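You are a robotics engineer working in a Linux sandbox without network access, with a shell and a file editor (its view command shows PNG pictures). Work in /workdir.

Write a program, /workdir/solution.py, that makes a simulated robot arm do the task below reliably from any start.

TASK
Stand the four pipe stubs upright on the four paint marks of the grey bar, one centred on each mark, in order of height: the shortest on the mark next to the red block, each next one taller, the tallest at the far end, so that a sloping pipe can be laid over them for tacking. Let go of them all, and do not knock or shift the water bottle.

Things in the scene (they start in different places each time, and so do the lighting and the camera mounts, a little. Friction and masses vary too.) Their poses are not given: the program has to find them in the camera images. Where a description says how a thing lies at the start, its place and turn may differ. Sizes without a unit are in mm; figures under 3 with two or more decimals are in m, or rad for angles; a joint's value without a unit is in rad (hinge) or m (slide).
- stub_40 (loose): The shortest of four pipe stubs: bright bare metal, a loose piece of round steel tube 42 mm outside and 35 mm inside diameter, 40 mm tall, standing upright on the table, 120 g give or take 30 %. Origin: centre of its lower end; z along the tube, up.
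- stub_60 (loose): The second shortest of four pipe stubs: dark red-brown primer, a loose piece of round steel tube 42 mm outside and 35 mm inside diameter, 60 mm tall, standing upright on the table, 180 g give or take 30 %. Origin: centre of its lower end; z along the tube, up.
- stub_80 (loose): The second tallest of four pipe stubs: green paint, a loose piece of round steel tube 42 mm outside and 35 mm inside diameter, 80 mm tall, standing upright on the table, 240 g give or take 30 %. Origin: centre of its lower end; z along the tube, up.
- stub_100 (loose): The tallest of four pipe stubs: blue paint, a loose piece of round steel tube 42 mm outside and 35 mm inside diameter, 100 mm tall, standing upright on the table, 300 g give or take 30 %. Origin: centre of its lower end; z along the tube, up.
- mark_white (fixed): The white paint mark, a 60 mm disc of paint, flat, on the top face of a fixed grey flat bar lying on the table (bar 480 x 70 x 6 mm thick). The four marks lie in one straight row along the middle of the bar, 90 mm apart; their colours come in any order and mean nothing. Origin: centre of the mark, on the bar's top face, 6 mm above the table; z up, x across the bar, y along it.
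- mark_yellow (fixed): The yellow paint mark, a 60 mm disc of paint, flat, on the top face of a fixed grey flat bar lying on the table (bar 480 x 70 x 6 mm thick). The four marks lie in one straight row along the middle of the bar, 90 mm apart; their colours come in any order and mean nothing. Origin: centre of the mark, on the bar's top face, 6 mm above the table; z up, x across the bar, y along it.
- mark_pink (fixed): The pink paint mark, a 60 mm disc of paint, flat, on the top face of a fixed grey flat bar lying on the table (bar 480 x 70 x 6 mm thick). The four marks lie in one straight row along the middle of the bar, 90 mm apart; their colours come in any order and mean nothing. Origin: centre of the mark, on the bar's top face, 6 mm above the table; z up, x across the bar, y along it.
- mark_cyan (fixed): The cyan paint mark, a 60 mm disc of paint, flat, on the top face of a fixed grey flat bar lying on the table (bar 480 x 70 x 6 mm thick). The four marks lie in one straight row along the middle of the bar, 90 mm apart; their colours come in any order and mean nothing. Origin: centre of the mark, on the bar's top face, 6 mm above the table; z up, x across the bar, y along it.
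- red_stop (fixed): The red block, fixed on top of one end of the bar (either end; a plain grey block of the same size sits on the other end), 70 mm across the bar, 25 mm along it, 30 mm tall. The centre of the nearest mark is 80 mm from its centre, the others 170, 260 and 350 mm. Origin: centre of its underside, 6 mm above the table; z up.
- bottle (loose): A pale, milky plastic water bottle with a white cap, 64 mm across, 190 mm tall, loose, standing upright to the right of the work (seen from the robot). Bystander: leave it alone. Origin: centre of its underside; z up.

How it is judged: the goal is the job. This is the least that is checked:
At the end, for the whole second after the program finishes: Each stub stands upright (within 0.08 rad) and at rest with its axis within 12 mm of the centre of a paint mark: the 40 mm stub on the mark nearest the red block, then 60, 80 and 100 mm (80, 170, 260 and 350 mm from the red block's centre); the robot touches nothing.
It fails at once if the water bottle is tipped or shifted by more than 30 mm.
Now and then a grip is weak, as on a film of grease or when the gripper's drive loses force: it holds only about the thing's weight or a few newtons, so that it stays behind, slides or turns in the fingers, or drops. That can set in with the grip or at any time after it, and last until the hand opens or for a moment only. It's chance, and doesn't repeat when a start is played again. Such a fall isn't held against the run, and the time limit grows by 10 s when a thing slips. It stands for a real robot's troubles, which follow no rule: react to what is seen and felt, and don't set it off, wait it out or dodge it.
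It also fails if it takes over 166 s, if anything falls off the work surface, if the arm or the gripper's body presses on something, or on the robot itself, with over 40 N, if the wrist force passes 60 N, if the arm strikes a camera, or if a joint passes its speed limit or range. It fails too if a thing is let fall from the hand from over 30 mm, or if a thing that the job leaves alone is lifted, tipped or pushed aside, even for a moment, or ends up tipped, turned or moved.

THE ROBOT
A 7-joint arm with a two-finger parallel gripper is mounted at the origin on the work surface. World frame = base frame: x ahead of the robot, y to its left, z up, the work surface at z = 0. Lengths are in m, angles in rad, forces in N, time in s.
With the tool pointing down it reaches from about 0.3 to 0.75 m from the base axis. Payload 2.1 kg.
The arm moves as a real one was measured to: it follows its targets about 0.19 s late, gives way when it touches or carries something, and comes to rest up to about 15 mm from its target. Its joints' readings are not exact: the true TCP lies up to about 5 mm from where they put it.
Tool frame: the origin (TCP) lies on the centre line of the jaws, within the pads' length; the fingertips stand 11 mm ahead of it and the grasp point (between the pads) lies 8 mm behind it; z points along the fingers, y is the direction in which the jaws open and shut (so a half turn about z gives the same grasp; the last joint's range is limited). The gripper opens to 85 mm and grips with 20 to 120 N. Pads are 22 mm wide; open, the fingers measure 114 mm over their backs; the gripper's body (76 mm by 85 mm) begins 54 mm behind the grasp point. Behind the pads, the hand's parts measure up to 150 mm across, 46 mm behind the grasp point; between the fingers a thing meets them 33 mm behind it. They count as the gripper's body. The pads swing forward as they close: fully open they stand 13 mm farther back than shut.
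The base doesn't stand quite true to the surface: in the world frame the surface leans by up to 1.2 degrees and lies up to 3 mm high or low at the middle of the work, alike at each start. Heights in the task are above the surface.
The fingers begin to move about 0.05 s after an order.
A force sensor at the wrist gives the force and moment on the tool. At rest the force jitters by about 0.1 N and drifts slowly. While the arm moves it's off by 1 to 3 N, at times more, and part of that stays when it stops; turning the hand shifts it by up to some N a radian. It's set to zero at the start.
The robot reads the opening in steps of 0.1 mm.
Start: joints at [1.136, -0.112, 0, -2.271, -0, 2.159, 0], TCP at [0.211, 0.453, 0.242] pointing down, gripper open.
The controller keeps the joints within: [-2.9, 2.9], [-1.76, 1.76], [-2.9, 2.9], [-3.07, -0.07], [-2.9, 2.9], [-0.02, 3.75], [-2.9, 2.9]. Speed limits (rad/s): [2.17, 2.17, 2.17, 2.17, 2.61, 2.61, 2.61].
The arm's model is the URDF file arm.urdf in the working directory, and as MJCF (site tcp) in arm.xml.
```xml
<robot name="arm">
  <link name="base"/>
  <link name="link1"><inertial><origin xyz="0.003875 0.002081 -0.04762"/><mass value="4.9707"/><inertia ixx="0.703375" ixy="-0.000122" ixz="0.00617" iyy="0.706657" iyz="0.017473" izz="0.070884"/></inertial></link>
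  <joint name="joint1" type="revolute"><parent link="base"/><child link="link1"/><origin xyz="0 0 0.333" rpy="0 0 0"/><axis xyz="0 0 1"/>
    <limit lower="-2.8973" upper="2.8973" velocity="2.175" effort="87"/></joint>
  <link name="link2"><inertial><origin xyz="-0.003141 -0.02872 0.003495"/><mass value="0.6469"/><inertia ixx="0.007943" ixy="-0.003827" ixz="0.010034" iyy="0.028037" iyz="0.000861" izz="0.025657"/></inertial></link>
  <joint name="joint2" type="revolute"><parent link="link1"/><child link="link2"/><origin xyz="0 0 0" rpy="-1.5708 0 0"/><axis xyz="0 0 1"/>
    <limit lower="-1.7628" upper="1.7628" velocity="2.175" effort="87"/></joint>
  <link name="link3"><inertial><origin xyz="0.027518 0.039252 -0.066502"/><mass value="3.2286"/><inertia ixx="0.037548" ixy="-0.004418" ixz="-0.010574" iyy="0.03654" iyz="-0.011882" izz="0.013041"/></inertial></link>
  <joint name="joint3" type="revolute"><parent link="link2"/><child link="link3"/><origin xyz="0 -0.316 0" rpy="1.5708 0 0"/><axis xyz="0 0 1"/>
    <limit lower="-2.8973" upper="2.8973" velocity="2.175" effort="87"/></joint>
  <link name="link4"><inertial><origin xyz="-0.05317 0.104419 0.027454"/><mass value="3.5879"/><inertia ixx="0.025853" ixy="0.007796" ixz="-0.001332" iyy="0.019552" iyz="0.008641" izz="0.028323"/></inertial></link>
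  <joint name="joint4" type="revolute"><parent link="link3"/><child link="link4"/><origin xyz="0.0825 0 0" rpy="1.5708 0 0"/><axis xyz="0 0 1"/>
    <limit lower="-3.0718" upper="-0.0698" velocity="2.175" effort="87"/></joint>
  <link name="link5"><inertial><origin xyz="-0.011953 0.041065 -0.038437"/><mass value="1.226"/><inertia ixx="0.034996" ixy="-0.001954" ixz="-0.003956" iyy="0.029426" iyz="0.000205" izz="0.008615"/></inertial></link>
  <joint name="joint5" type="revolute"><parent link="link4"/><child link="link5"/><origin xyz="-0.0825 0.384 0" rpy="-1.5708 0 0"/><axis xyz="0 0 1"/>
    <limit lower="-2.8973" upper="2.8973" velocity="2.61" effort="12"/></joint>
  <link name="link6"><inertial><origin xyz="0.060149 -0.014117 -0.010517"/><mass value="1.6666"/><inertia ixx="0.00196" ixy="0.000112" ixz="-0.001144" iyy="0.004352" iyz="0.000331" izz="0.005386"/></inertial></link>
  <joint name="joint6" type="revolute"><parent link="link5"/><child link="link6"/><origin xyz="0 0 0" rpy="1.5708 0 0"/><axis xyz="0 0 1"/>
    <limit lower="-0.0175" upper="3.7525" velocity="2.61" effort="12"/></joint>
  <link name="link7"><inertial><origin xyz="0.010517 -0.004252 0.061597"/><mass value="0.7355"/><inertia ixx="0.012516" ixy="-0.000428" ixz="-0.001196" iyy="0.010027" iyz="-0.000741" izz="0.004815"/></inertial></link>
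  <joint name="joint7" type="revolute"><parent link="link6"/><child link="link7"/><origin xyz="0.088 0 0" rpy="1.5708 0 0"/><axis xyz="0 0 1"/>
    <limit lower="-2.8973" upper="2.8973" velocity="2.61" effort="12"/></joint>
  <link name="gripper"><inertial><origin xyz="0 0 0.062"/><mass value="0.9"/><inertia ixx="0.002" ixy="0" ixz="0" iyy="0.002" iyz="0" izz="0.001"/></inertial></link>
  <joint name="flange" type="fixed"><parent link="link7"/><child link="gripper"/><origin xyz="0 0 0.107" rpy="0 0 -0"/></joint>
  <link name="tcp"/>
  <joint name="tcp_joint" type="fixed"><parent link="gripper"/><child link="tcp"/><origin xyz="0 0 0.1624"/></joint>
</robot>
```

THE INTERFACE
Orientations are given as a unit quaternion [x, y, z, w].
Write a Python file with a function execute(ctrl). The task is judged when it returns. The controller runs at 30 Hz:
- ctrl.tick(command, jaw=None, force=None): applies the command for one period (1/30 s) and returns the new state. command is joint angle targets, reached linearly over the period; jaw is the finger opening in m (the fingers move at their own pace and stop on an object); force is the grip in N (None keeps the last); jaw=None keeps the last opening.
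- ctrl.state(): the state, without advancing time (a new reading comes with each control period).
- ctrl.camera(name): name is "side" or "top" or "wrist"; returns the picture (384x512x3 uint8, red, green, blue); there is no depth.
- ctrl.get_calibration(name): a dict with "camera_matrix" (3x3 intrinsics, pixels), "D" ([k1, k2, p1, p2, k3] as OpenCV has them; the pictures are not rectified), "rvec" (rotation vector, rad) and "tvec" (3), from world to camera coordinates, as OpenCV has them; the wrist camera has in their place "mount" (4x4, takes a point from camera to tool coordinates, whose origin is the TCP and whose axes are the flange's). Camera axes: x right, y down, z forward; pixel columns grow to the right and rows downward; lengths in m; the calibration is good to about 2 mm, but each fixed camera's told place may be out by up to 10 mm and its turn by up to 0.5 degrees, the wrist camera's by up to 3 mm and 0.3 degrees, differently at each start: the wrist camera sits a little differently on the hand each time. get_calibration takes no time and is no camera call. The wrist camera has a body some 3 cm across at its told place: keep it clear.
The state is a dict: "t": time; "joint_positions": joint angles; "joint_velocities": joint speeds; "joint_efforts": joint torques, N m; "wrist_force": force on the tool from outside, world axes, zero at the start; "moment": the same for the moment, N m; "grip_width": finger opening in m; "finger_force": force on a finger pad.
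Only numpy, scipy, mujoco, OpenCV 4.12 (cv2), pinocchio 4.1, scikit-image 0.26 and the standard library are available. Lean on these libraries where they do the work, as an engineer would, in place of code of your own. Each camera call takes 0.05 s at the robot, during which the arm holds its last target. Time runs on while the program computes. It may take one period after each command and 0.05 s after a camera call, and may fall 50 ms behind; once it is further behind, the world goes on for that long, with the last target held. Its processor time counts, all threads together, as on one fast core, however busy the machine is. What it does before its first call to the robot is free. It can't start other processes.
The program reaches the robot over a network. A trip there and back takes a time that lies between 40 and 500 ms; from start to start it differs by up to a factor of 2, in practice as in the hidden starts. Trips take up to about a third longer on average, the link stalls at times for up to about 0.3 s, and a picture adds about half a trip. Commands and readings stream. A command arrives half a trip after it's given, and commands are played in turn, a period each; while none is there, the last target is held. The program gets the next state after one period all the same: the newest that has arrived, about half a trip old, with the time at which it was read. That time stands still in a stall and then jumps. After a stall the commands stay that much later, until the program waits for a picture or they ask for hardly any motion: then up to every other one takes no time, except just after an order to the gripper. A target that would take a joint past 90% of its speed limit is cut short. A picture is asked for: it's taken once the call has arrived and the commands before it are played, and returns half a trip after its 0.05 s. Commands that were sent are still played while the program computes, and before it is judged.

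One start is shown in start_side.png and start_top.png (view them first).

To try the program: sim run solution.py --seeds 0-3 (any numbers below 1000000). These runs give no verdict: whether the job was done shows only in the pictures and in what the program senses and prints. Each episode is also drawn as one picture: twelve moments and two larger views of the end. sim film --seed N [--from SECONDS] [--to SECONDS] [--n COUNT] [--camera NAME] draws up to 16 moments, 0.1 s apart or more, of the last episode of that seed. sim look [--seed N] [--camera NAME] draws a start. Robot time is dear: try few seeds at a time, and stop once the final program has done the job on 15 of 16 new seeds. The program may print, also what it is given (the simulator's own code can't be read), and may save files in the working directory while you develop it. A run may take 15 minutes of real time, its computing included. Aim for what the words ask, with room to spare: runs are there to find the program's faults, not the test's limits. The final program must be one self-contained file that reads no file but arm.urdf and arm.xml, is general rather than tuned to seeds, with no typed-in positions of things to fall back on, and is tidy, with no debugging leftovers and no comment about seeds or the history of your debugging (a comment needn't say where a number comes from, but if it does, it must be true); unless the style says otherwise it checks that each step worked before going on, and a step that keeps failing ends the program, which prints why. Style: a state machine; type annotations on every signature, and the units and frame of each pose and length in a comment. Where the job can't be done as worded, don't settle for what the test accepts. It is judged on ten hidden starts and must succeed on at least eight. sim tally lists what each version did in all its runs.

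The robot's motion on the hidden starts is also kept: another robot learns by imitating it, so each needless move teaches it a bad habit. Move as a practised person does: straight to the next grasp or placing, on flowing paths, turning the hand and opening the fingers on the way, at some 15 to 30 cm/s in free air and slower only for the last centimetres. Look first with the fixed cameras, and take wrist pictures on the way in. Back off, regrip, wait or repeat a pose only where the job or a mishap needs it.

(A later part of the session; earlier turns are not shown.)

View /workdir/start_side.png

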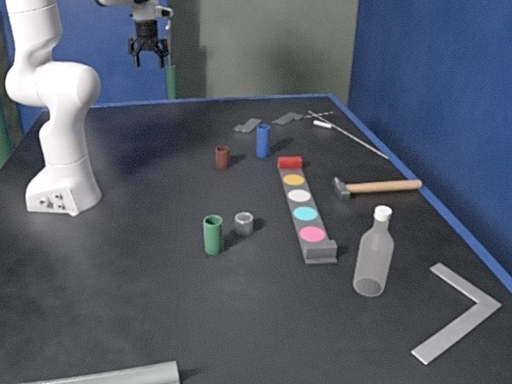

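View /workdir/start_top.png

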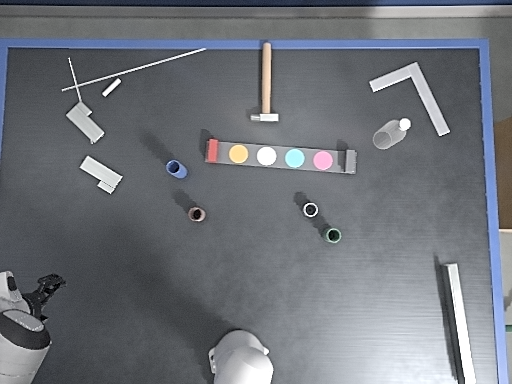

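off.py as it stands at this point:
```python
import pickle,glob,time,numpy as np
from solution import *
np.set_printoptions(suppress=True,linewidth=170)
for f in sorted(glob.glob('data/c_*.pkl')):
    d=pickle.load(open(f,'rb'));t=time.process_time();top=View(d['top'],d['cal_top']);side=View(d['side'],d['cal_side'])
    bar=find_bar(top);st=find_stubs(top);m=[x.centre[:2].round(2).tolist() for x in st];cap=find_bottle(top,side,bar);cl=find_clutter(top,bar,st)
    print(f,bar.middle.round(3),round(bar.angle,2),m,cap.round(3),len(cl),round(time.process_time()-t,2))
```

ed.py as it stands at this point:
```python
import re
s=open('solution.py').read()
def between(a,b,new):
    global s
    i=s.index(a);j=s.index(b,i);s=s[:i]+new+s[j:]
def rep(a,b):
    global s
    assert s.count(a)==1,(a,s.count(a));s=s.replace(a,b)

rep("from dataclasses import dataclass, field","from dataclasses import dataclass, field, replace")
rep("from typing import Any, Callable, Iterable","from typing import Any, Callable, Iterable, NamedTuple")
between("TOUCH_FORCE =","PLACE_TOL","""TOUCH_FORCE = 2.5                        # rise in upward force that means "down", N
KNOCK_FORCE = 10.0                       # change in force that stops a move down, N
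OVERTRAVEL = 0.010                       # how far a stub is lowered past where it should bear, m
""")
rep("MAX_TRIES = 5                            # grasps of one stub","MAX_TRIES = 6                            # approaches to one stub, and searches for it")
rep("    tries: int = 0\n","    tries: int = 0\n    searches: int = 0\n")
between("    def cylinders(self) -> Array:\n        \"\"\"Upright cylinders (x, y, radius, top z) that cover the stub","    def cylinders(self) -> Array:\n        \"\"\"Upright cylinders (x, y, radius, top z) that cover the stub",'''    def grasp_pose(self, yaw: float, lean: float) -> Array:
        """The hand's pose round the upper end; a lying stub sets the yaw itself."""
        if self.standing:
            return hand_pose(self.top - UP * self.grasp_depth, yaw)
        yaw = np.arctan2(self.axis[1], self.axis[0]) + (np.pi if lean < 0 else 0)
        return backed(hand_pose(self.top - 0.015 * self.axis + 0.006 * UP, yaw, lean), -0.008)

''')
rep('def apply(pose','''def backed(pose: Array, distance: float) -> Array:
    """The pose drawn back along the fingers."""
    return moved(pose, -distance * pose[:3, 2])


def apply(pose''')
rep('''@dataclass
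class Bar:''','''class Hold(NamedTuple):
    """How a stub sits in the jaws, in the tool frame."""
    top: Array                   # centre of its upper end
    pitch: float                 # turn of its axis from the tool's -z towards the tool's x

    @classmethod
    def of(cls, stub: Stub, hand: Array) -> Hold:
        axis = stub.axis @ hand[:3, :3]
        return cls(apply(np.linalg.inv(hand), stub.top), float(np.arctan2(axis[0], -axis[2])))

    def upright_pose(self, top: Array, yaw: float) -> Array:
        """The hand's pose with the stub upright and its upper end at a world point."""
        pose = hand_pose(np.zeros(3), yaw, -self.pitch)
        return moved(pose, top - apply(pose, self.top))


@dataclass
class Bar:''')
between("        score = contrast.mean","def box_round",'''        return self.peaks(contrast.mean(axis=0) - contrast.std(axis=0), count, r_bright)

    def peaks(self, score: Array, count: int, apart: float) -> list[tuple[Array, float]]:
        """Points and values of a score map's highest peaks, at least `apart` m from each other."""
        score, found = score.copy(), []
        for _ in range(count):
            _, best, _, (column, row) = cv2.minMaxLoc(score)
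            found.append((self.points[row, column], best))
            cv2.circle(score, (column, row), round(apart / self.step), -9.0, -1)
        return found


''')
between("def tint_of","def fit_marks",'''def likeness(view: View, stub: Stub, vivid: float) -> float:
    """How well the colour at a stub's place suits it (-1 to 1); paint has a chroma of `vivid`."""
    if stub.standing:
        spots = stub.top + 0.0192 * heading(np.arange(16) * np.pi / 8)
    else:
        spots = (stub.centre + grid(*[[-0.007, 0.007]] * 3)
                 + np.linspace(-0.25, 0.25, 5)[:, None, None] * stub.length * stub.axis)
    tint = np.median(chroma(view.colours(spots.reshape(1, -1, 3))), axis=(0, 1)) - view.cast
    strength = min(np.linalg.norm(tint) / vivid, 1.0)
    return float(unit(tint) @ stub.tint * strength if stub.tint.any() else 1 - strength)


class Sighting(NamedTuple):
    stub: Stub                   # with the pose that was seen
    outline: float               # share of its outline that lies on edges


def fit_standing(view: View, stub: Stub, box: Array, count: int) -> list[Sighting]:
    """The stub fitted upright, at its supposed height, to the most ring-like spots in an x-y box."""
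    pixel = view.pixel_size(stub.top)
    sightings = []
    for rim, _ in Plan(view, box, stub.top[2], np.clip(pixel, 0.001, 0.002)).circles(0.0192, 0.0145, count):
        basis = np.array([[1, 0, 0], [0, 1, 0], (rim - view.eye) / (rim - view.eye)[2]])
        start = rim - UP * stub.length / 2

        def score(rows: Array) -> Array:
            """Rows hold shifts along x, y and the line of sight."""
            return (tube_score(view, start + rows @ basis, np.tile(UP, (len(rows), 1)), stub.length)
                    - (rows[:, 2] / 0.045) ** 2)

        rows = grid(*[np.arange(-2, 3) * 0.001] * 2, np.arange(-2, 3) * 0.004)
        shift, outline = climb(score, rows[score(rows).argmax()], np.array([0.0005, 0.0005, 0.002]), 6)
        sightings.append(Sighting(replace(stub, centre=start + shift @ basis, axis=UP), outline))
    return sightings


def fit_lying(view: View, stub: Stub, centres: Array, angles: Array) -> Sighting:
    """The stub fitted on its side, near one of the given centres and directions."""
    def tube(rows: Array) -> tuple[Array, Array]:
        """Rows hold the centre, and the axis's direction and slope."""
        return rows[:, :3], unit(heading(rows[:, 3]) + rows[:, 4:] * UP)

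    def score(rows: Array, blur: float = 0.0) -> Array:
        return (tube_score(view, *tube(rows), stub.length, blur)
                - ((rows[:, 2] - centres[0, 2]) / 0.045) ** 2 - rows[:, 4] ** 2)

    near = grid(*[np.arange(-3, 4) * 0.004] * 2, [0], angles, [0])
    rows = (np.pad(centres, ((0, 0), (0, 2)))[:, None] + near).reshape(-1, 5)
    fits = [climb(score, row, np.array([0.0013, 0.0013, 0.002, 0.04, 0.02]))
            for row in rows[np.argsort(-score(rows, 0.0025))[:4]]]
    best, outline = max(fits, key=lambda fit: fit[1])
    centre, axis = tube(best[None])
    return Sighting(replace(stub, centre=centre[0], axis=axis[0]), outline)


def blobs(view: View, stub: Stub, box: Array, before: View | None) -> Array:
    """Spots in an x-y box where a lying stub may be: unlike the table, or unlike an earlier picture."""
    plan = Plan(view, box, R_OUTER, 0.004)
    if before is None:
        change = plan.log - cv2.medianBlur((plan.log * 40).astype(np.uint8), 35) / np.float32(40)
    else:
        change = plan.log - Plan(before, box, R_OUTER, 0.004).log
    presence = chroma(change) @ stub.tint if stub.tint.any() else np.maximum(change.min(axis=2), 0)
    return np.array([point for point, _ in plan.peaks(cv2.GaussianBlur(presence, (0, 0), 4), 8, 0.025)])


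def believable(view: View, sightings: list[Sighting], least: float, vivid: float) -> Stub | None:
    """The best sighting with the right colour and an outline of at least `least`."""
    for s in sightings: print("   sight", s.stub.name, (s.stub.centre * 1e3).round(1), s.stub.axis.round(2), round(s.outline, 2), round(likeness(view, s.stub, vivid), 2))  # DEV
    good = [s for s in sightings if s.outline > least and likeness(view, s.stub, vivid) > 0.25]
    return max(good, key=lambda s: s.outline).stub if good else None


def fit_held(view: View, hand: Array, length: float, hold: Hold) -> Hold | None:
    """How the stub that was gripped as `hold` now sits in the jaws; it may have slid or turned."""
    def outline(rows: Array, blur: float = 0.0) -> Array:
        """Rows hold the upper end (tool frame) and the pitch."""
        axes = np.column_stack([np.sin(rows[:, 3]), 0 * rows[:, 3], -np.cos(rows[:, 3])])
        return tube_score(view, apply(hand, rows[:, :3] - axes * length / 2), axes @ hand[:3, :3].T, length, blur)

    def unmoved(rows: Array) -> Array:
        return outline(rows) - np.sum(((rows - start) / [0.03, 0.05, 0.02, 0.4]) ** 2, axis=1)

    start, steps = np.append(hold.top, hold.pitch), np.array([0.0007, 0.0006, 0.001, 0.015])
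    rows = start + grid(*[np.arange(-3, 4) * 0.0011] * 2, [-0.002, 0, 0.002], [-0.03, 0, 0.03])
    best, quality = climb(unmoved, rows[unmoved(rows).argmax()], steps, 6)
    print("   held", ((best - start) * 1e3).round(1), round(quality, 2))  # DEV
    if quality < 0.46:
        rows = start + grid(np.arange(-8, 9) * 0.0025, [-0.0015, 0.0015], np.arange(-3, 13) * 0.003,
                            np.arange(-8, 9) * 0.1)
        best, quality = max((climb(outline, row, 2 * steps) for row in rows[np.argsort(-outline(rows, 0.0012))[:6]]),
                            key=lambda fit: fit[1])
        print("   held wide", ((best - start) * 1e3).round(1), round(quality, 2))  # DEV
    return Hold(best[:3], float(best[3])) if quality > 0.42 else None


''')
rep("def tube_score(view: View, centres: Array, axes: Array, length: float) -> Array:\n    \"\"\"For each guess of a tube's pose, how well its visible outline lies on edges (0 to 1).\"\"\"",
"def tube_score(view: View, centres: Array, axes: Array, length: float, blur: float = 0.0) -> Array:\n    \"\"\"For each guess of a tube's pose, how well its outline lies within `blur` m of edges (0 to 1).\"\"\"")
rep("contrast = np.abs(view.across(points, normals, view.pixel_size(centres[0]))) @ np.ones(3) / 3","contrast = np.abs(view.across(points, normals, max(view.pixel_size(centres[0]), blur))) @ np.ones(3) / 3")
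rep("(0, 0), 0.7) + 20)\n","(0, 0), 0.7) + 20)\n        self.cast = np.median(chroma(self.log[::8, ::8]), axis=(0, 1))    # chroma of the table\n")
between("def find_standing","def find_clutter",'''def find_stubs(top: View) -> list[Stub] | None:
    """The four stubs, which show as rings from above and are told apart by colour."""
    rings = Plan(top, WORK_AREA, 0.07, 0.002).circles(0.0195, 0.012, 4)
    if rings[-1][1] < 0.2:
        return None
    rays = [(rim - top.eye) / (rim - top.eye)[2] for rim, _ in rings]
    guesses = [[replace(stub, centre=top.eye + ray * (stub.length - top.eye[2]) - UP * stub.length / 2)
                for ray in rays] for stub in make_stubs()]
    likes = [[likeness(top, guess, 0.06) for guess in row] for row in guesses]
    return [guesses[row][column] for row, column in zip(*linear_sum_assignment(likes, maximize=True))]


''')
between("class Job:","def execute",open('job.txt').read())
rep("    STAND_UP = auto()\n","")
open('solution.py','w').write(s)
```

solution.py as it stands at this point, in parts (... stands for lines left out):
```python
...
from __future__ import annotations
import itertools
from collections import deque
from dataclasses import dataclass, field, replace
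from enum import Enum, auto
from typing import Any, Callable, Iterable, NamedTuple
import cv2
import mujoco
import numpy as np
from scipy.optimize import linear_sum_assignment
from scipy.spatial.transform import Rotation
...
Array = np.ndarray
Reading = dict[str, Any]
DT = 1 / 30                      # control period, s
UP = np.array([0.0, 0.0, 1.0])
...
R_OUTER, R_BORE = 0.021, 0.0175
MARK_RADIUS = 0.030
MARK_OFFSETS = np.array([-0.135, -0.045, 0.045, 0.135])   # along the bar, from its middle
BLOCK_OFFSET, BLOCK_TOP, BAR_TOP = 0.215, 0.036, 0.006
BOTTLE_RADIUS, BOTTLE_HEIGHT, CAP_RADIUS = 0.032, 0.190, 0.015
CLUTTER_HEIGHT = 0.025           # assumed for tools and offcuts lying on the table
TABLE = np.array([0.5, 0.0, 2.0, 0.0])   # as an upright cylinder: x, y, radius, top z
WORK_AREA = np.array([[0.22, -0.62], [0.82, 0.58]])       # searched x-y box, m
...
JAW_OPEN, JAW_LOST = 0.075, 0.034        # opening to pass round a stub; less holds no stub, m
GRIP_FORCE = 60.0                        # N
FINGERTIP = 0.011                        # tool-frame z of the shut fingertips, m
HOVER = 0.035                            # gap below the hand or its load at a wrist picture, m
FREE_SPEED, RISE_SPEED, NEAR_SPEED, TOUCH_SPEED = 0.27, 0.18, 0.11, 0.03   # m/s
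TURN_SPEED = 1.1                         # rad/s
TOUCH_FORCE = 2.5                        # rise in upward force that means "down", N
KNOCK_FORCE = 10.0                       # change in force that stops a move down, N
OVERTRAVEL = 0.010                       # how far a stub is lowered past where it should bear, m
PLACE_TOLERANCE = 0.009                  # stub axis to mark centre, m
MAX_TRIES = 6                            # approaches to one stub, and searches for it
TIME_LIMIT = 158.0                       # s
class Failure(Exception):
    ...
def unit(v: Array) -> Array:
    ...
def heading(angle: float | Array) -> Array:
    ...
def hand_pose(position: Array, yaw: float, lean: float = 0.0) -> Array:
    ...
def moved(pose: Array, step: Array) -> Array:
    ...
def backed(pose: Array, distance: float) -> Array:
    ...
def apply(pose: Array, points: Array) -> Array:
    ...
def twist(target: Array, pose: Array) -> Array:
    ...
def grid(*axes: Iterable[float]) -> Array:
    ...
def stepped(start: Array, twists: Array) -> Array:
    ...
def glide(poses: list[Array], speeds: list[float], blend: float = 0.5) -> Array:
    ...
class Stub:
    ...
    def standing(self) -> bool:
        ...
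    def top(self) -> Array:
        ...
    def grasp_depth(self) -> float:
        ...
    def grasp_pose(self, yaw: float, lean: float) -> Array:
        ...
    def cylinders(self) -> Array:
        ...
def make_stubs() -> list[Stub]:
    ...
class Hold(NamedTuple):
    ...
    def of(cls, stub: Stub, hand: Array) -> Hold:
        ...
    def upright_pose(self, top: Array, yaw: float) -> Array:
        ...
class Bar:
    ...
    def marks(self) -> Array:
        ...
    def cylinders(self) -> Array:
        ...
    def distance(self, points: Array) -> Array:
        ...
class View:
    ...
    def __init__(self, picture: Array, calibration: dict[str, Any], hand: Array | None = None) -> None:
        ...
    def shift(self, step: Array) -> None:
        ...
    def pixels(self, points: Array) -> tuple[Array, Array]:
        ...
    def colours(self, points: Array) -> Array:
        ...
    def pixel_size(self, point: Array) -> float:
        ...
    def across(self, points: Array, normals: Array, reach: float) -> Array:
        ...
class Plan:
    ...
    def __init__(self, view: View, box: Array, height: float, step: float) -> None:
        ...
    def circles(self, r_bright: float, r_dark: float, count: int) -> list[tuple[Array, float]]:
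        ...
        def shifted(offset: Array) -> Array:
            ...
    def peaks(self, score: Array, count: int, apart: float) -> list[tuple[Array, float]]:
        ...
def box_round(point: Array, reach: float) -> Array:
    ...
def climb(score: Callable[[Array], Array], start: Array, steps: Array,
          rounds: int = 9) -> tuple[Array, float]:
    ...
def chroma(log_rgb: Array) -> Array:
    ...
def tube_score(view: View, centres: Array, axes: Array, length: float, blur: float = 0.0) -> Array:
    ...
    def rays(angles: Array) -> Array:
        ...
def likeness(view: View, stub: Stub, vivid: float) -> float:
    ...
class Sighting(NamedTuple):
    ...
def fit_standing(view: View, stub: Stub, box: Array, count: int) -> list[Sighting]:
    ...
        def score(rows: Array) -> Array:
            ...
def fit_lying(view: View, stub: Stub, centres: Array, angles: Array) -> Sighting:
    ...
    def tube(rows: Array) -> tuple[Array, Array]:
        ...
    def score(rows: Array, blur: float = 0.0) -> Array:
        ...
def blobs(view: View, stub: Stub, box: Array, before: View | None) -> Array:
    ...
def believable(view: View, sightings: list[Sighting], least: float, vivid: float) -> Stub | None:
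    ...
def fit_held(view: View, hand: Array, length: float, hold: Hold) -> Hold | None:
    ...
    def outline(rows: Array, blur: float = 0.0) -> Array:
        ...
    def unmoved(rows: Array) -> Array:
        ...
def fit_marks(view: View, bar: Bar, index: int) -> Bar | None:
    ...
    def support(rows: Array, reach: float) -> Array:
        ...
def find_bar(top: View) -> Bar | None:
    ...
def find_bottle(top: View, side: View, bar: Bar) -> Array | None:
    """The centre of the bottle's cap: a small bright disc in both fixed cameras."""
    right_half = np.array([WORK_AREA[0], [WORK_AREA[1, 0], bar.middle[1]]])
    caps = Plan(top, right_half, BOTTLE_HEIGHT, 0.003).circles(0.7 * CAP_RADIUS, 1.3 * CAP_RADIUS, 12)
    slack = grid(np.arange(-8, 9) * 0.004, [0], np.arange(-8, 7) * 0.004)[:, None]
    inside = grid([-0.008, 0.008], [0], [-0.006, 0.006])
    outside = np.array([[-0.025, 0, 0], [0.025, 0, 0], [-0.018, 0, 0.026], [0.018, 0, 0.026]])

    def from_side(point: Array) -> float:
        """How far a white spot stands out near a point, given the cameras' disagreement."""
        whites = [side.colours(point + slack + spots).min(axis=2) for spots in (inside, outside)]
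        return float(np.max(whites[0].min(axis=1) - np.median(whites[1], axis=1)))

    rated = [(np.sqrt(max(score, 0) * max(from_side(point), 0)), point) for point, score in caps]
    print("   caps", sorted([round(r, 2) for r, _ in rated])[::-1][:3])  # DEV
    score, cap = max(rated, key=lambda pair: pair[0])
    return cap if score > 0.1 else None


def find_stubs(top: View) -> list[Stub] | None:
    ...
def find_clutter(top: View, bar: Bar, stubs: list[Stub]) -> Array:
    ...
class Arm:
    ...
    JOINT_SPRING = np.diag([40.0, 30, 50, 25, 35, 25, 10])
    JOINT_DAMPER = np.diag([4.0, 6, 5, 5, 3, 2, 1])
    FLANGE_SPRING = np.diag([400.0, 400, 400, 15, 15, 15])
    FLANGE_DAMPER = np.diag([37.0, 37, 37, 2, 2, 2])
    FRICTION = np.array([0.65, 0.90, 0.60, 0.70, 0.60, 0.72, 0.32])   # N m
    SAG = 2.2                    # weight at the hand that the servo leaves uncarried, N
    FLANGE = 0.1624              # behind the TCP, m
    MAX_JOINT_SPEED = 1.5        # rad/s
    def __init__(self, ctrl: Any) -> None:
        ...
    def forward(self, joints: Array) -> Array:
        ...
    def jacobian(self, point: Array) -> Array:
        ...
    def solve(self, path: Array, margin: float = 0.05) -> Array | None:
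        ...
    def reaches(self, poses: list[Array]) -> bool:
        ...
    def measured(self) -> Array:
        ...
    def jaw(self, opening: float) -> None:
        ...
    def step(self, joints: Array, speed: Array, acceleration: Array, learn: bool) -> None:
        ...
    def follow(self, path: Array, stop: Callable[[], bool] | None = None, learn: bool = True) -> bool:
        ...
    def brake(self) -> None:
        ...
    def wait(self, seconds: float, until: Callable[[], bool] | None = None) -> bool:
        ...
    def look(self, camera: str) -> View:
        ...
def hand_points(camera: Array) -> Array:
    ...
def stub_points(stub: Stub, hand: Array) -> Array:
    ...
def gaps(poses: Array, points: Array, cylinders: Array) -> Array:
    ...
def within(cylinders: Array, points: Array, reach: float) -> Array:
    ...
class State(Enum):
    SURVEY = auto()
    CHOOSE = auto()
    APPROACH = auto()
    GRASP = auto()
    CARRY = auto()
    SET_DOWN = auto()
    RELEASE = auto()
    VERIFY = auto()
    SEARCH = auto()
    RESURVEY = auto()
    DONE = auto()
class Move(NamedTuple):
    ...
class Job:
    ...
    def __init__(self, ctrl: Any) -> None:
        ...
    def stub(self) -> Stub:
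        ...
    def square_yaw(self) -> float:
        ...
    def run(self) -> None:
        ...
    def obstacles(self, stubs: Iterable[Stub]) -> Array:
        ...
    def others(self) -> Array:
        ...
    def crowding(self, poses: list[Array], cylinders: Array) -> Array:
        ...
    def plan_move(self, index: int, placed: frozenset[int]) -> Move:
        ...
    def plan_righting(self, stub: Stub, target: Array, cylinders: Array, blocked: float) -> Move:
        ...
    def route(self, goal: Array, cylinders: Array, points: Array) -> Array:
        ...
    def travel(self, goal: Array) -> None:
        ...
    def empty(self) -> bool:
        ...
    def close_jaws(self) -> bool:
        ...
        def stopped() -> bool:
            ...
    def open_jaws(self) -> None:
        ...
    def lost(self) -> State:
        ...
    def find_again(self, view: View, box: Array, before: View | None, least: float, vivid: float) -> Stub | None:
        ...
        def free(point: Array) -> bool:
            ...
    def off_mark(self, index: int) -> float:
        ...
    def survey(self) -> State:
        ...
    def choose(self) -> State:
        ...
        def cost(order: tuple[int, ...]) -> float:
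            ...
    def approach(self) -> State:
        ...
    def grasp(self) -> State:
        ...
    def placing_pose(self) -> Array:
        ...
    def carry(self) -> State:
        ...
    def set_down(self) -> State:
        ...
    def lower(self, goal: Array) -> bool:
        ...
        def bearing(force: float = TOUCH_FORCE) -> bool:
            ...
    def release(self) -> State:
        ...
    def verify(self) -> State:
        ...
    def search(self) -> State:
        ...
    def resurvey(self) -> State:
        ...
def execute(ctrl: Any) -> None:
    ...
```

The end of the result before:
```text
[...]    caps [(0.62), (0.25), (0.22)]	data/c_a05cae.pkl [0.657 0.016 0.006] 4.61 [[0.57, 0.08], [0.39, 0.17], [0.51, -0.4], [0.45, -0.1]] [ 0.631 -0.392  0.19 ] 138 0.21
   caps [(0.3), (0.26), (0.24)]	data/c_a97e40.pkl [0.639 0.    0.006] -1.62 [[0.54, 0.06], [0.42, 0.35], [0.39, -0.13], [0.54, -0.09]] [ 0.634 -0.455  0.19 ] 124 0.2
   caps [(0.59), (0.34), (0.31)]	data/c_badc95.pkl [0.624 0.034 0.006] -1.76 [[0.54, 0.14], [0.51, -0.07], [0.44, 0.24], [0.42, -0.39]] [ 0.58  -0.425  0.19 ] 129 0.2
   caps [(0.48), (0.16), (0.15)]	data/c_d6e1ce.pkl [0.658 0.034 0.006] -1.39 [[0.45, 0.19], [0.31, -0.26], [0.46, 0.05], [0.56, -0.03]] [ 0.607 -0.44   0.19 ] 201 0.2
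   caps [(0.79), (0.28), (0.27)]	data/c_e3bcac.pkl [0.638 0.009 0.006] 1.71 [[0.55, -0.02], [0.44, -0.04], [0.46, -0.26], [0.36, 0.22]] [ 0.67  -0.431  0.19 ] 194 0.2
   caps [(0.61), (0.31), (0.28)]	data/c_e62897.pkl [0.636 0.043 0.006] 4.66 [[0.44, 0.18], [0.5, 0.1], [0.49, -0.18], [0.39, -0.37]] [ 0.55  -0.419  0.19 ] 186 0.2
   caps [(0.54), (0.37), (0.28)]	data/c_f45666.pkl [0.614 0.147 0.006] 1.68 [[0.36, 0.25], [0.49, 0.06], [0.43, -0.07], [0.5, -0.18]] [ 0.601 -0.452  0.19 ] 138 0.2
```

```bash
cd /workdir; cat > ed3.py <<'E'
exec(open('ed.py').read().split('rep("from data')[0])
between("    rated = [(np.sqrt","    print(\"   caps",'''    def whiteness(point: Array) -> float:
        return float(np.exp(top.colours(point[None, None]).min() - top.log.max()))

    def on_bar(point: Array) -> bool:
        return bool(bar.distance(top.eye + (point - top.eye) * top.eye[2] / (top.eye - point)[2]) < 0.01)

    rated = [(np.sqrt(max(score, 0) * max(from_side(point), 0)) * whiteness(point) ** 2, point)
             for point, score in caps if not on_bar(point)]
''')
rep('max(rated, key=lambda pair: pair[0])','max(rated, key=lambda pair: pair[0], default=(0.0, None))')
open('solution.py','w').write(s)
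E
python3 ed3.py; OMP_NUM_THREADS=1 python3 off.py | paste - - | sed 's/np.float64//g' | cut -c1-60
cat solution.py wrap.txt > dev.py; sim run dev.py --seeds 2-5 > o.txt; grep -v -e caps -e route -e RELEASE -e CHOOSE -e APPROACH -e GRASP o.txt
```

```text
   caps [(0.78), (0.28), (0.09)]	data/c_0030b4.pkl [ 0.652 -
   caps [(0.59), (0.18), (0.14)]	data/c_13ae24.pkl [ 0.606 -
   caps [(0.67), (0.08), (0.06)]	data/c_2a09cf.pkl [0.65  0.
   caps [(0.63), (0.13), (0.09)]	data/c_4dcf22.pkl [0.654 0.
   caps [(0.81), (0.2), (0.09)]	data/c_57be6a.pkl [0.627 0.0
   caps [(0.65), (0.2), (0.12)]	data/c_63032a.pkl [ 0.645 -0
   caps [(0.66), (0.21), (0.19)]	data/c_6ad490.pkl [ 0.678 -
   caps [(0.62), (0.23), (0.09)]	data/c_7a8596.pkl [0.622 0.
   caps [(0.65), (0.15), (0.14)]	data/c_7b0c3b.pkl [0.651 0.
   caps [(0.49), (0.1), (0.08)]	data/c_950fe4.pkl [ 0.573 -0
   caps [(0.5), (0.08), (0.07)]	data/c_9c8d98.pkl [ 0.582 -0
   caps [(0.6), (0.16), (0.14)]	data/c_a05cae.pkl [0.657 0.0
   caps [(0.29), (0.19), (0.12)]	data/c_a97e40.pkl [0.639 0.
   caps [(0.58), (0.2), (0.17)]	data/c_badc95.pkl [0.624 0.0
   caps [(0.48), (0.11), (0.08)]	data/c_d6e1ce.pkl [0.658 0.
   caps [(0.79), (0.17), (0.15)]	data/c_e3bcac.pkl [0.638 0.
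   caps [(0.59), (0.14), (0.13)]	data/c_e62897.pkl [0.636 0.
   caps [(0.51), (0.31), (0.17)]	data/c_f45666.pkl [0.614 0.
seed 2: ran (33.5 s, 0.2 s of it while the program computed)
  peaks (forces smoothed over 0.04 s; joint_speed as a share of its limit): {'wrist_N': 7.18, 'joint_speed': 0.49}
  printed:
    0.00 SURVEY 40 mm stub
       chose 60 mm stub [ 0.   -0.17  0.   -0.17]
       sight 60 mm stub [487.7 159.2  27.1] [0. 0. 1.] 0.63 0.99
       sight 60 mm stub [472.5 171.8  27.8] [0. 0. 1.] 0.28 0.34
       grip 0.041299999999999996 60.61575349420309
       grasp err [-1.8  0.1 -0.6 -1.4  2.6  2.1] [ 0.1  1.2 -0.2  5.   1.9 -1.9]
    4.58 CARRY 60 mm stub
    6.12 SET_DOWN 60 mm stub
       held [ -0.8  -0.1  -1.2 -28.9] 0.61
       marks [-0.7 -4.2  2.2 15.2] 90.6
       down True [ 1.  -0.6  1.7 -2.7 -1.3  1.1] [-1.2  1.1 -1.3  3.7  4.5  1.2] 1.8
       chose 40 mm stub [ 0.27 -0.41  0.   -0.94]
       sight 40 mm stub [ 513.2 -299.5   18.4] [0. 0. 1.] 0.74 0.74
       sight 40 mm stub [ 502.7 -261.9   21.2] [0. 0. 1.] 0.24 0.99
       grip 0.041019999999999994 60.594109296798706
       grasp err [-1.5 -0.1 -2.3  0.2  3.7 -1. ] [0.3 0.3 0.6 3.  0.4 2.7]
    11.81 CARRY 40 mm stub
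    13.81 SET_DOWN 40 mm stub
       held [  0.3  -0.1  -1.6 -30. ] 0.63
       marks [-2.2 -2.8  0.2 -4.4] 48.7
       down True [ 1.   2.9  1.7 10.4 -1.3 -5.3] [-0.5 -1.4  0.4 -1.5  1.6  3.6] 1.1
       chose 80 mm stub [ 0.07 -0.16  0.   -0.16]
       sight 80 mm stub [512.3  23.2  38. ] [0. 0. 1.] 0.66 0.82
       sight 80 mm stub [488.5  54.2  42.2] [0. 0. 1.] 0.24 0.01
       grip 0.040459999999999996 61.31052939221263
       grasp err [-0.6 -0.6 -1.2 -2.6  2.9  6.9] [ 0.2  0.2  0.9 -0.4  0.5 -4.9]
    19.23 CARRY 80 mm stub
    20.69 SET_DOWN 80 mm stub
       held [  0.    0.    0.  -23.8] 0.59
       marks [3.1 2.6 0.  0.3] 78.5
       down True [-0.   0.7  2.2  5.1  0.4 -0.8] [-0.2  0.5 -0.7 -1.   3.7  0.1] 1.1
       chose 100 mm stub [ 0.02 -0.16  0.   -0.16]
       sight 100 mm stub [360.6 275.2  46.3] [0. 0. 1.] 0.58 1.0
       sight 100 mm stub [309.2 273.9  50.9] [0. 0. 1.] 0.15 0.01
       grip 0.040319999999999995 62.32100494757333
       grasp err [-0.9 -0.3 -0.5 -6.4 -0.8  2.1] [0.6 0.8 0.8 3.2 0.  0.6]
    26.43 CARRY 100 mm stub
    28.44 SET_DOWN 100 mm stub
       held [ -1.2   0.1  -0.4 -22.2] 0.59
       marks [ 0.8  0.6 -0.4  6.2] 57.2
       down True [-0.6  1.2  1.   3.9 -0.7 -0.7] [ 0.6  1.  -0.5  3.4  4.9  1.2] 2.6
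    30.09 VERIFY 100 mm stub
       marks [-1.  -2.7  0.4 -5. ] 81.3
       sight 40 mm stub [628.1 -54.1  28. ] [0. 0. 1.] 0.68 0.64
       sight 40 mm stub [621.4 -37.9  28.3] [0. 0. 1.] 0.34 0.0
       sight 40 mm stub [598.7 -75.4  26.3] [0. 0. 1.] 0.33 0.68
    The 40 mm stub stands 2.7 mm from its mark's centre.
       sight 60 mm stub [641.8  38.1  35.5] [0. 0. 1.] 0.57 1.0
       sight 60 mm stub [633.5  73.   40.4] [0. 0. 1.] 0.3 0.2
       sight 60 mm stub [691.9  20.   39.2] [0. 0. 1.] 0.17 -0.0
    The 60 mm stub stands 0.8 mm from its mark's centre.
       sight 80 mm stub [654.  125.7  46.8] [0. 0. 1.] 0.48 0.66
       sight 80 mm stub [632.8  90.6  48.3] [0. 0. 1.] 0.29 -0.01
       sight 80 mm stub [643.3 159.9  46.2] [0. 0. 1.] 0.31 0.14
    The 80 mm stub stands 2.3 mm from its mark's centre.
       sight 100 mm stub [668.8 215.3  57.9] [0. 0. 1.] 0.54 1.0
       sight 100 mm stub [643.8 182.1  58.2] [0. 0. 1.] 0.38 0.67
       sight 100 mm stub [653.  225.2  59.5] [0. 0. 1.] 0.28 -0.13
    The 100 mm stub stands 1.3 mm from its mark's centre.
    log 82031
seed 3: ran (34.3 s, 0.16 s of it while the program computed)
  peaks (forces smoothed over 0.04 s; joint_speed as a share of its limit): {'wrist_N': 7.21, 'joint_speed': 0.46}
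  printed:
    0.00 SURVEY 40 mm stub
       chose 40 mm stub [0.12 0.03 0.   0.03]
       sight 40 mm stub [399.8 377.2  17.3] [0. 0. 1.] 0.67 0.83
       sight 40 mm stub [355.7 332.3  23.3] [0. 0. 1.] 0.16 1.0
       grip 0.04088 60.581364780664444
       grasp err [-1.  -1.  -1.3 -3.3  1.2  1.4] [-1.   1.9  0.1  3.1  3.1  0.3]
    4.22 CARRY 40 mm stub
    7.01 SET_DOWN 40 mm stub
       held [ -0.8   0.2  -1.6 -32.9] 0.6
       marks [-1.4 -5.8  2.4  1.1] 49.8
       down True [ 0.4 -1.4  0.  -5.9 -0.6  1.3] [-0.2  1.5 -0.   7.2  2.6  0.8] 1.4
       chose 60 mm stub [0.09 0.03 0.   0.03]
       sight 60 mm stub [ 492.9 -330.7   29.3] [0. 0. 1.] 0.66 1.0
       sight 60 mm stub [ 476.9 -316.8   29.8] [0. 0. 1.] 0.28 0.19
       grip 0.041019999999999994 60.54285865277052
       grasp err [-1.3  0.2 -2.5  0.   4.8 -0.2] [ 0.2  0.2  1.   4.4 -1.3  1.7]
    12.54 CARRY 60 mm stub
    14.81 SET_DOWN 60 mm stub
       held [  0.7   0.3  -1.  -24.7] 0.61
       marks [ 1.6 -0.2  0.6 12.9] 75.3
       down True [-0.7 -1.   1.6  5.9 -0.2 -1.8] [ 0.5  1.6 -0.7 -1.7  3.7  0.6] 1.5
       chose 80 mm stub [0.02 0.05 0.   0.05]
       sight 80 mm stub [421.7  70.1  36.7] [0. 0. 1.] 0.61 0.77
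       sight 80 mm stub [397.   81.6  40.2] [0. 0. 1.] 0.26 0.05
       grip 0.041299999999999996 61.61903589963913
       grasp err [-0.3 -1.4 -1.1 -6.5  2.1  5.2] [-0.2  1.   1.   3.6  0.8  0.6]
    20.43 CARRY 80 mm stub
    22.05 SET_DOWN 80 mm stub
       held [ -0.3   0.5  -1.2 -20.8] 0.6
       marks [ 1.5  0.4  0.9 -0. ] 77.9
       down True [ 0.4  0.6  3.  -0.2 -1.4 -0.2] [-0.1 -0.9  0.2 -3.6  2.8  3.7] 0.4
       chose 100 mm stub [0.15 0.05 0.   0.05]
       sight 100 mm stub [481.7 -44.5  49.8] [0. 0. 1.] 0.6 0.99
       sight 100 mm stub [453.5   5.7  51.1] [0. 0. 1.] 0.15 0.0
       grip 0.041159999999999995 61.05725459754467
       grasp err [-0.5  0.5 -1.3  3.6  3.1 -2.3] [-0.   0.3  1.   0.   0.8  2.3]
    27.37 CARRY 100 mm stub
    29.12 SET_DOWN 100 mm stub
       held [ -0.4   0.4   0.9 -27.1] 0.61
       marks [2.  0.5 1.3 2.5] 53.2
       down True [-0.2  0.5  3.1  5.6  0.8 -1.6] [-0.5  0.7 -1.  -1.6  4.4  1. ] 3.2
    31.00 VERIFY 100 mm stub
       marks [-1.1 -3.5 -0.2 -6.9] 84.1
       sight 40 mm stub [ 638.  -121.6   29.9] [0. 0. 1.] 0.67 0.87
       sight 40 mm stub [ 628.4 -103.3   33.8] [0. 0. 1.] 0.34 0.0
       sight 40 mm stub [633.2 -82.8  33.4] [0. 0. 1.] 0.32 0.9
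    The 40 mm stub stands 1.2 mm from its mark's centre.
       sight 60 mm stub [635.5 -33.7  36.2] [0. 0. 1.] 0.54 0.98
       sight 60 mm stub [623.3  13.   40.4] [0. 0. 1.] 0.26 0.32
       sight 60 mm stub [627.4  -5.4  43.9] [0. 0. 1.] 0.26 0.22
    The 60 mm stub stands 1.3 mm from its mark's centre.
       sight 80 mm stub [629.9  56.7  45.3] [0. 0. 1.] 0.53 0.6
       sight 80 mm stub [619.2  93.   50.4] [0. 0. 1.] 0.3 0.01
       sight 80 mm stub [621.6  15.1  49.9] [0. 0. 1.] 0.26 0.01
    The 80 mm stub stands 0.8 mm from its mark's centre.
       sight 100 mm stub [624.6 146.8  57.5] [0. 0. 1.] 0.6 0.99
       sight 100 mm stub [600.3 151.9  61.5] [0. 0. 1.] 0.28 -0.05
       sight 100 mm stub [663.6 198.   61.4] [0. 0. 1.] 0.14 -0.0
    The 100 mm stub stands 2.2 mm from its mark's centre.
    log 9d335
seed 4: ran (34.44 s, 0.17 s of it while the program computed)
  peaks (forces smoothed over 0.04 s; joint_speed as a share of its limit): {'wrist_N': 8.66, 'joint_speed': 0.54}
  printed:
    0.00 SURVEY 40 mm stub
       chose 40 mm stub [ 0.12 -0.18  0.   -0.18]
       sight 40 mm stub [441.8 101.3  16. ] [0. 0. 1.] 0.66 0.84
       sight 40 mm stub [456.   49.   24.2] [0. 0. 1.] 0.22 1.0
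       grip 0.041159999999999995 60.610204339027405
       grasp err [-1.8 -0.2 -0.9 -1.7  2.7  0.2] [-0.4  1.4  0.2  5.1  1.3 -0.9]
    4.91 CARRY 40 mm stub
    6.61 SET_DOWN 40 mm stub
       held [  0.    0.3   0.3 -31.3] 0.62
       marks [ 2.  -2.1  1.1 -8.2] 37.6
       down True [ 1.1  0.6  1.9  2.5 -2.2  0.1] [-0.6  0.5 -0.7  0.1  3.7  2.2] 1.1
       chose 60 mm stub [ 0.02 -0.19  0.   -0.19]
       sight 60 mm stub [ 463.3 -247.3   28. ] [0. 0. 1.] 0.55 1.0
       sight 60 mm stub [ 448.4 -235.4   31.4] [0. 0. 1.] 0.27 0.56
       grip 0.041299999999999996 60.61603766866028
       grasp err [-0.8  0.5 -2.3  0.7  3.  -1.2] [-0.   0.5  1.   5.5 -1.2 -0. ]
    12.72 CARRY 60 mm stub
    14.88 SET_DOWN 60 mm stub
       held [  0.8   0.4   0.9 -31.7] 0.56
       marks [-1.1 -0.9 -0.6  9. ] 37.2
       down True [-0.3  0.4  1.   5.6 -0.8 -1.4] [ 0.3  0.5 -1.3 -1.2  4.1  0.4] 0.5
       chose 80 mm stub [ 0.02 -0.18  0.   -0.18]
       sight 80 mm stub [455.4 261.8  35.3] [0. 0. 1.] 0.56 0.62
       sight 80 mm stub [435.5 276.2  38.8] [0. 0. 1.] 0.21 0.08
       grip 0.04088 60.68205714225769
       grasp err [-0.3 -0.  -1.4 -1.7  3.   1.1] [ 0.1  0.5  0.8 -1.3 -1.2  1.6]
    20.73 CARRY 80 mm stub
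    22.91 SET_DOWN 80 mm stub
       held [ -1.2   0.   -1.3 -30. ] 0.6
       marks [ 3.3 -0.8  0.6 23.5] 73.9
       down True [-0.7  0.1  1.2 -4.7 -0.3  1.5] [ 0.4  0.1 -0.6  5.8  4.   0.7] 3.1
       chose 100 mm stub [ 0.02 -0.15  0.   -0.15]
       sight 100 mm stub [480.  -94.2  46. ] [0. 0. 1.] 0.6 1.0
       sight 100 mm stub [453.6 -64.2  50.7] [0. 0. 1.] 0.17 0.01
       grip 0.040319999999999995 62.611205955035985
       grasp err [-0.2  0.4 -0.5  3.   2.7 -2.1] [-0.1 -0.1  0.3 -0.2  0.9  2.4]
    28.18 CARRY 100 mm stub
    29.62 SET_DOWN 100 mm stub
       held [ -0.7   0.3  -0.6 -27.1] 0.58
       marks [-1.8 -0.9 -1.6  3.3] 56.4
       down True [ 0.7  0.   0.2  1.1 -1.8  0.4] [0.2 0.2 0.2 2.7 2.  1.1] 1.7
    31.20 VERIFY 100 mm stub
       marks [ 4.8 -1.1  2.  -3.9] 81.7
       sight 40 mm stub [684.3 128.4  25.2] [0. 0. 1.] 0.59 0.82
       sight 40 mm stub [680.1 161.6  27.2] [0. 0. 1.] 0.29 0.58
       sight 40 mm stub [667.6  94.   28. ] [0. 0. 1.] 0.23 0.85
    The 40 mm stub stands 0.9 mm from its mark's centre.
       sight 60 mm stub [668.6  40.   34.6] [0. 0. 1.] 0.48 0.99
       sight 60 mm stub [658.7  74.9  38.8] [0. 0. 1.] 0.3 0.22
       sight 60 mm stub [657.7  54.8  36.5] [0. 0. 1.] 0.24 0.87
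    The 60 mm stub stands 2.4 mm from its mark's centre.
       sight 80 mm stub [656.8 -48.2  45.1] [0. 0. 1.] 0.63 0.44
       sight 80 mm stub [639.3 -32.3  46.6] [0. 0. 1.] 0.39 -0.93
       sight 80 mm stub [631.1 -76.2  46.9] [0. 0. 1.] 0.34 0.05
    The 80 mm stub stands 0.6 mm from its mark's centre.
       sight 100 mm stub [ 641.  -138.8   55.1] [0. 0. 1.] 0.65 1.0
       sight 100 mm stub [ 631.8 -105.2   54.3] [0. 0. 1.] 0.38 0.89
       sight 100 mm stub [ 611.5 -131.1   58.4] [0. 0. 1.] 0.29 0.68
    The 100 mm stub stands 2.5 mm from its mark's centre.
    log ee3d9
seed 5: ran (56.12 s, 1.06 s of it while the program computed)
  peaks (forces smoothed over 0.04 s; joint_speed as a share of its limit): {'wrist_N': 7.02, 'joint_speed': 0.5}
  printed:
    0.00 SURVEY 40 mm stub
       chose 60 mm stub [ 0.   -0.09  0.   -0.09]
       sight 60 mm stub [479.7  28.2  26.7] [0. 0. 1.] 0.6 1.0
       sight 60 mm stub [461.2 -17.5  33.4] [0. 0. 1.] 0.2 0.0
       grip 0.0406 60.5664312466979
       grasp err [-1.2 -0.1 -1.  -2.1  2.4 -0. ] [-0.1  1.3  0.3  6.1  1.2 -0.8]
    5.31 CARRY 60 mm stub
    6.82 SET_DOWN 60 mm stub
       held [ -0.4  -0.6  -0.5 -30. ] 0.6
       marks [-1.  -2.6  1.5 13.5] 82.9
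       down True [ 1.7 -0.1  1.5 -0.5 -1.4  0.4] [-1.5  0.5 -0.6  1.4  3.6  1.7] 1.2
       chose 80 mm stub [ 0.02 -0.07  0.   -0.07]
       sight 80 mm stub [ 541.8 -328.3   37.4] [0. 0. 1.] 0.64 0.9
       sight 80 mm stub [ 531.6 -308.5   42. ] [0. 0. 1.] 0.24 0.1
       grip 0.041299999999999996 60.64563274383545
       grasp err [-1.2  0.3 -2.  -1.7  4.4  0.1] [ 0.2 -0.5  0.5  4.  -0.5  1.7]
    12.91 CARRY 80 mm stub
    14.78 SET_DOWN 80 mm stub
       held [  0.4  -0.4  -1.8 -19.3] 0.61
       marks [-1.1 -1.6  0.2  0. ] 88.2
       down True [ 1.3  1.7  2.   4.6 -1.3 -0.9] [-0.8 -1.3  0.2 -1.4  2.7  0.6] 0.6
       chose 40 mm stub [ 0.18 -0.07  0.   -0.86]
       sight 40 mm stub [453.5 -76.3  16.9] [0. 0. 1.] 0.71 0.86
       sight 40 mm stub [460.5 -44.7  20.3] [0. 0. 1.] 0.31 0.99
       grip 0.0406 60.60907647013664
       grasp err [-2.   0.7 -2.5 -0.2  4.1  0.4] [ 0.4  0.2  1.5  4.8  0.2 -1.8]
    20.41 CARRY 40 mm stub
    The 40 mm stub slipped out of the hand.
    21.61 SEARCH 40 mm stub
       sight 40 mm stub [455.8 -73.6  16. ] [0. 0. 1.] 0.73 0.86
       sight 40 mm stub [ 615.9 -109.5   19.7] [0. 0. 1.] 0.37 0.94
       sight 40 mm stub [652.5 109.5  17.3] [0. 0. 1.] 0.38 0.95
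       sight 40 mm stub [481.3 -32.9  21.6] [0. 0. 1.] 0.22 0.99
       sight 40 mm stub [467.1 -46.3  19.3] [0. 0. 1.] 0.22 0.99
       sight 40 mm stub [639.1 -19.1  21.9] [ 0.09  1.   -0.01] 0.41 0.88
       sight 40 mm stub [611.6 -91.1  20.7] [ 0.69  0.72 -0.05] 0.57 0.99
       sight 40 mm stub [639.3 -19.1  21.7] [ 0.09  1.   -0.01] 0.41 0.88
       sight 40 mm stub [649.9 141.1  20.9] [-0.34  0.94 -0.02] 0.45 0.92
       sight 40 mm stub [666.8 -18.3  20. ] [-0.07  1.    0.02] 0.4 0.89
       chose 40 mm stub [ 0.18 -0.07  0.   -0.86]
       sight 40 mm stub [454.8 -71.6  16. ] [0. 0. 1.] 0.71 0.86
       sight 40 mm stub [418.4 -67.   13.3] [0. 0. 1.] 0.21 0.99
       grip 0.040179999999999993 61.14698971621692
       grasp err [-1.5  0.8 -1.3  1.2  3.3 -0.1] [ 0.   0.5  0.5  4.7  0.1 -0.7]
    26.47 CARRY 40 mm stub
    The 40 mm stub slipped out of the hand.
    27.68 SEARCH 40 mm stub
       sight 40 mm stub [461.7 -62.6  15.8] [0. 0. 1.] 0.74 0.86
       sight 40 mm stub [ 617.4 -105.4   17.6] [0. 0. 1.] 0.44 0.94
       sight 40 mm stub [646.7 112.   23. ] [0. 0. 1.] 0.36 0.94
       sight 40 mm stub [489.5 -19.2  19.3] [0. 0. 1.] 0.2 0.99
       sight 40 mm stub [679.9 122.6  20.6] [0. 0. 1.] 0.33 0.95
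       sight 40 mm stub [639.4 -24.8  20.6] [0.02 1.   0.04] 0.38 0.88
       sight 40 mm stub [646.1 139.9  22.1] [-0.41  0.91 -0.  ] 0.46 0.91
       sight 40 mm stub [640.4 -17.7  20.4] [0.05 1.   0.06] 0.41 0.88
       sight 40 mm stub [630.8 -25.3  20. ] [ 0.38  0.92 -0.01] 0.24 0.88
       sight 40 mm stub [636.6  57.8  24.7] [-0.11  0.99 -0.02] 0.4 0.87
       chose 40 mm stub [ 0.18 -0.07  0.   -0.86]
       sight 40 mm stub [460.9 -60.2  16.1] [0. 0. 1.] 0.71 0.86
       sight 40 mm stub [472.7 -27.1  13.1] [0. 0. 1.] 0.26 1.0
       grip 0.040179999999999993 61.24678595457226
       grasp err [-1.5  0.8 -1.2  2.1  3.3  0.9] [ 0.   0.5  0.4  4.2  0.1 -0.1]
    32.46 CARRY 40 mm stub
    34.23 SET_DOWN 40 mm stub
       held [  0.6  -0.3  -1.3 -31.5] 0.64
       marks [3.  3.4 0.  7.6] 46.2
       down True [ 2.   1.5  1.7  5.2 -1.8 -2.5] [-1.7  0.4 -1.1  3.   3.9  2.6] 1.6
       chose 100 mm stub [ 0.22 -0.07  0.   -0.07]
       sight 100 mm stub [514.3 201.7  47.5] [0. 0. 1.] 0.57 0.99
       sight 100 mm stub [512.7 235.9  47.6] [0. 0. 1.] 0.22 0.0
       grip 0.041299999999999996 60.78363128006458
       grasp err [-0.7 -0.2 -0.5 -0.9  2.7 -1.2] [ 0.2  0.9 -0.1  1.1  0.6  0.7]
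    39.96 CARRY 100 mm stub
    42.30 SET_DOWN 100 mm stub
       held [ -1.1  -0.4  -0.7 -30. ] 0.57
       marks [-6.8 -2.7 -1.1 -6.4] 63.2
       down True [ 0.8 -1.8 -0.2 -6.  -0.1  1.7] [-0.9  1.6 -0.6  7.2  3.3  0.3] 4.7
    44.11 VERIFY 100 mm stub
       marks [ 4.1 -1.1  1.7 -5.5] 88.7
       sight 40 mm stub [668.4 106.8  24.3] [0. 0. 1.] 0.61 0.72
       sight 40 mm stub [688.5 137.   27.3] [0. 0. 1.] 0.27 0.88
       sight 40 mm stub [653.3  93.   27.4] [0. 0. 1.] 0.36 0.0
    The 40 mm stub stands 0.7 mm from its mark's centre.
       sight 60 mm stub [654.4  11.   38.1] [0. 0. 1.] 0.37 0.97
       sight 60 mm stub [675.   48.3  38.5] [0. 0. 1.] 0.29 0.06
       sight 60 mm stub [705.2   4.5  39.7] [0. 0. 1.] 0.29 0.02
    The 60 mm stub stands 9.7 mm from its mark's centre.
       sight 80 mm stub [653.3 -76.3  45. ] [0. 0. 1.] 0.57 0.73
       sight 80 mm stub [639.3 -63.6  47.7] [0. 0. 1.] 0.37 0.08
       sight 80 mm stub [662.7 -33.   47. ] [0. 0. 1.] 0.24 0.01
    The 80 mm stub stands 3.9 mm from its mark's centre.
       sight 100 mm stub [ 646.2 -161.2   56.7] [0. 0. 1.] 0.68 0.99
       sight 100 mm stub [ 633.  -123.9   58.6] [0. 0. 1.] 0.41 0.84
       sight 100 mm stub [ 597.5 -170.6   61.2] [0. 0. 1.] 0.18 0.01
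    The 100 mm stub stands 2.2 mm from its mark's centre.
       chose 60 mm stub [ 0.25 -1.13  0.   -0.86]
       sight 60 mm stub [660.   19.9  36.5] [0. 0. 1.] 0.53 1.0
       sight 60 mm stub [645.9 -34.5  39.8] [0. 0. 1.] 0.32 0.17
       grip 0.04088 60.50116281956434
       grasp err [-1.2 -0.3 -1.2 -1.8  2.4  0.6] [ 1.2  0.8  0.1  3.2 -0.7  1.5]
    49.54 CARRY 60 mm stub
    50.60 SET_DOWN 60 mm stub
       held [ -0.6  -0.5  -0.3 -27. ] 0.63
       marks [-0.   3.4  0.1  2.9] 57.0
       down True [ 0.6  0.9  1.4  6.7  0.3 -2.8] [0.1 0.5 0.2 2.2 0.4 1.6] 1.5
    52.44 VERIFY 60 mm stub
       marks [ 0.1 -3.3 -0.4 -3.6] 87.6
       sight 40 mm stub [668.7 106.7  24.4] [0. 0. 1.] 0.62 0.72
       sight 40 mm stub [689.3 131.9  27.6] [0. 0. 1.] 0.32 0.86
       sight 40 mm stub [688.   66.7  29.2] [0. 0. 1.] 0.21 0.95
    The 40 mm stub stands 0.6 mm from its mark's centre.
       sight 60 mm stub [662.4  16.8  35.8] [0. 0. 1.] 0.52 1.0
       sight 60 mm stub [711.3  -7.2  39.7] [0. 0. 1.] 0.25 0.06
       sight 60 mm stub [675.2  47.5  40.3] [0. 0. 1.] 0.26 0.06
    The 60 mm stub stands 0.4 mm from its mark's centre.
       sight 80 mm stub [653.6 -76.5  44.4] [0. 0. 1.] 0.57 0.72
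       sight 80 mm stub [639.7 -62.6  50.7] [0. 0. 1.] 0.37 0.08
       sight 80 mm stub [662.3 -31.8  47.5] [0. 0. 1.] 0.23 0.0
    The 80 mm stub stands 4.1 mm from its mark's centre.
       sight 100 mm stub [ 646.1 -160.6   57.4] [0. 0. 1.] 0.68 0.99
       sight 100 mm stub [ 633.  -122.1   61.9] [0. 0. 1.] 0.42 0.79
       sight 100 mm stub [ 656.3 -204.2   58.9] [0. 0. 1.] 0.17 -0.04
    The 100 mm stub stands 2.5 mm from its mark's centre.
    log d58c2
seed 2 drawn, picture: /workdir/pics/film_25_2.png
seed 3 drawn, picture: /workdir/pics/film_25_3.png
seed 4 drawn, picture: /workdir/pics/film_25_4.png
seed 5 drawn, picture: /workdir/pics/film_25_5.png
4 run
```

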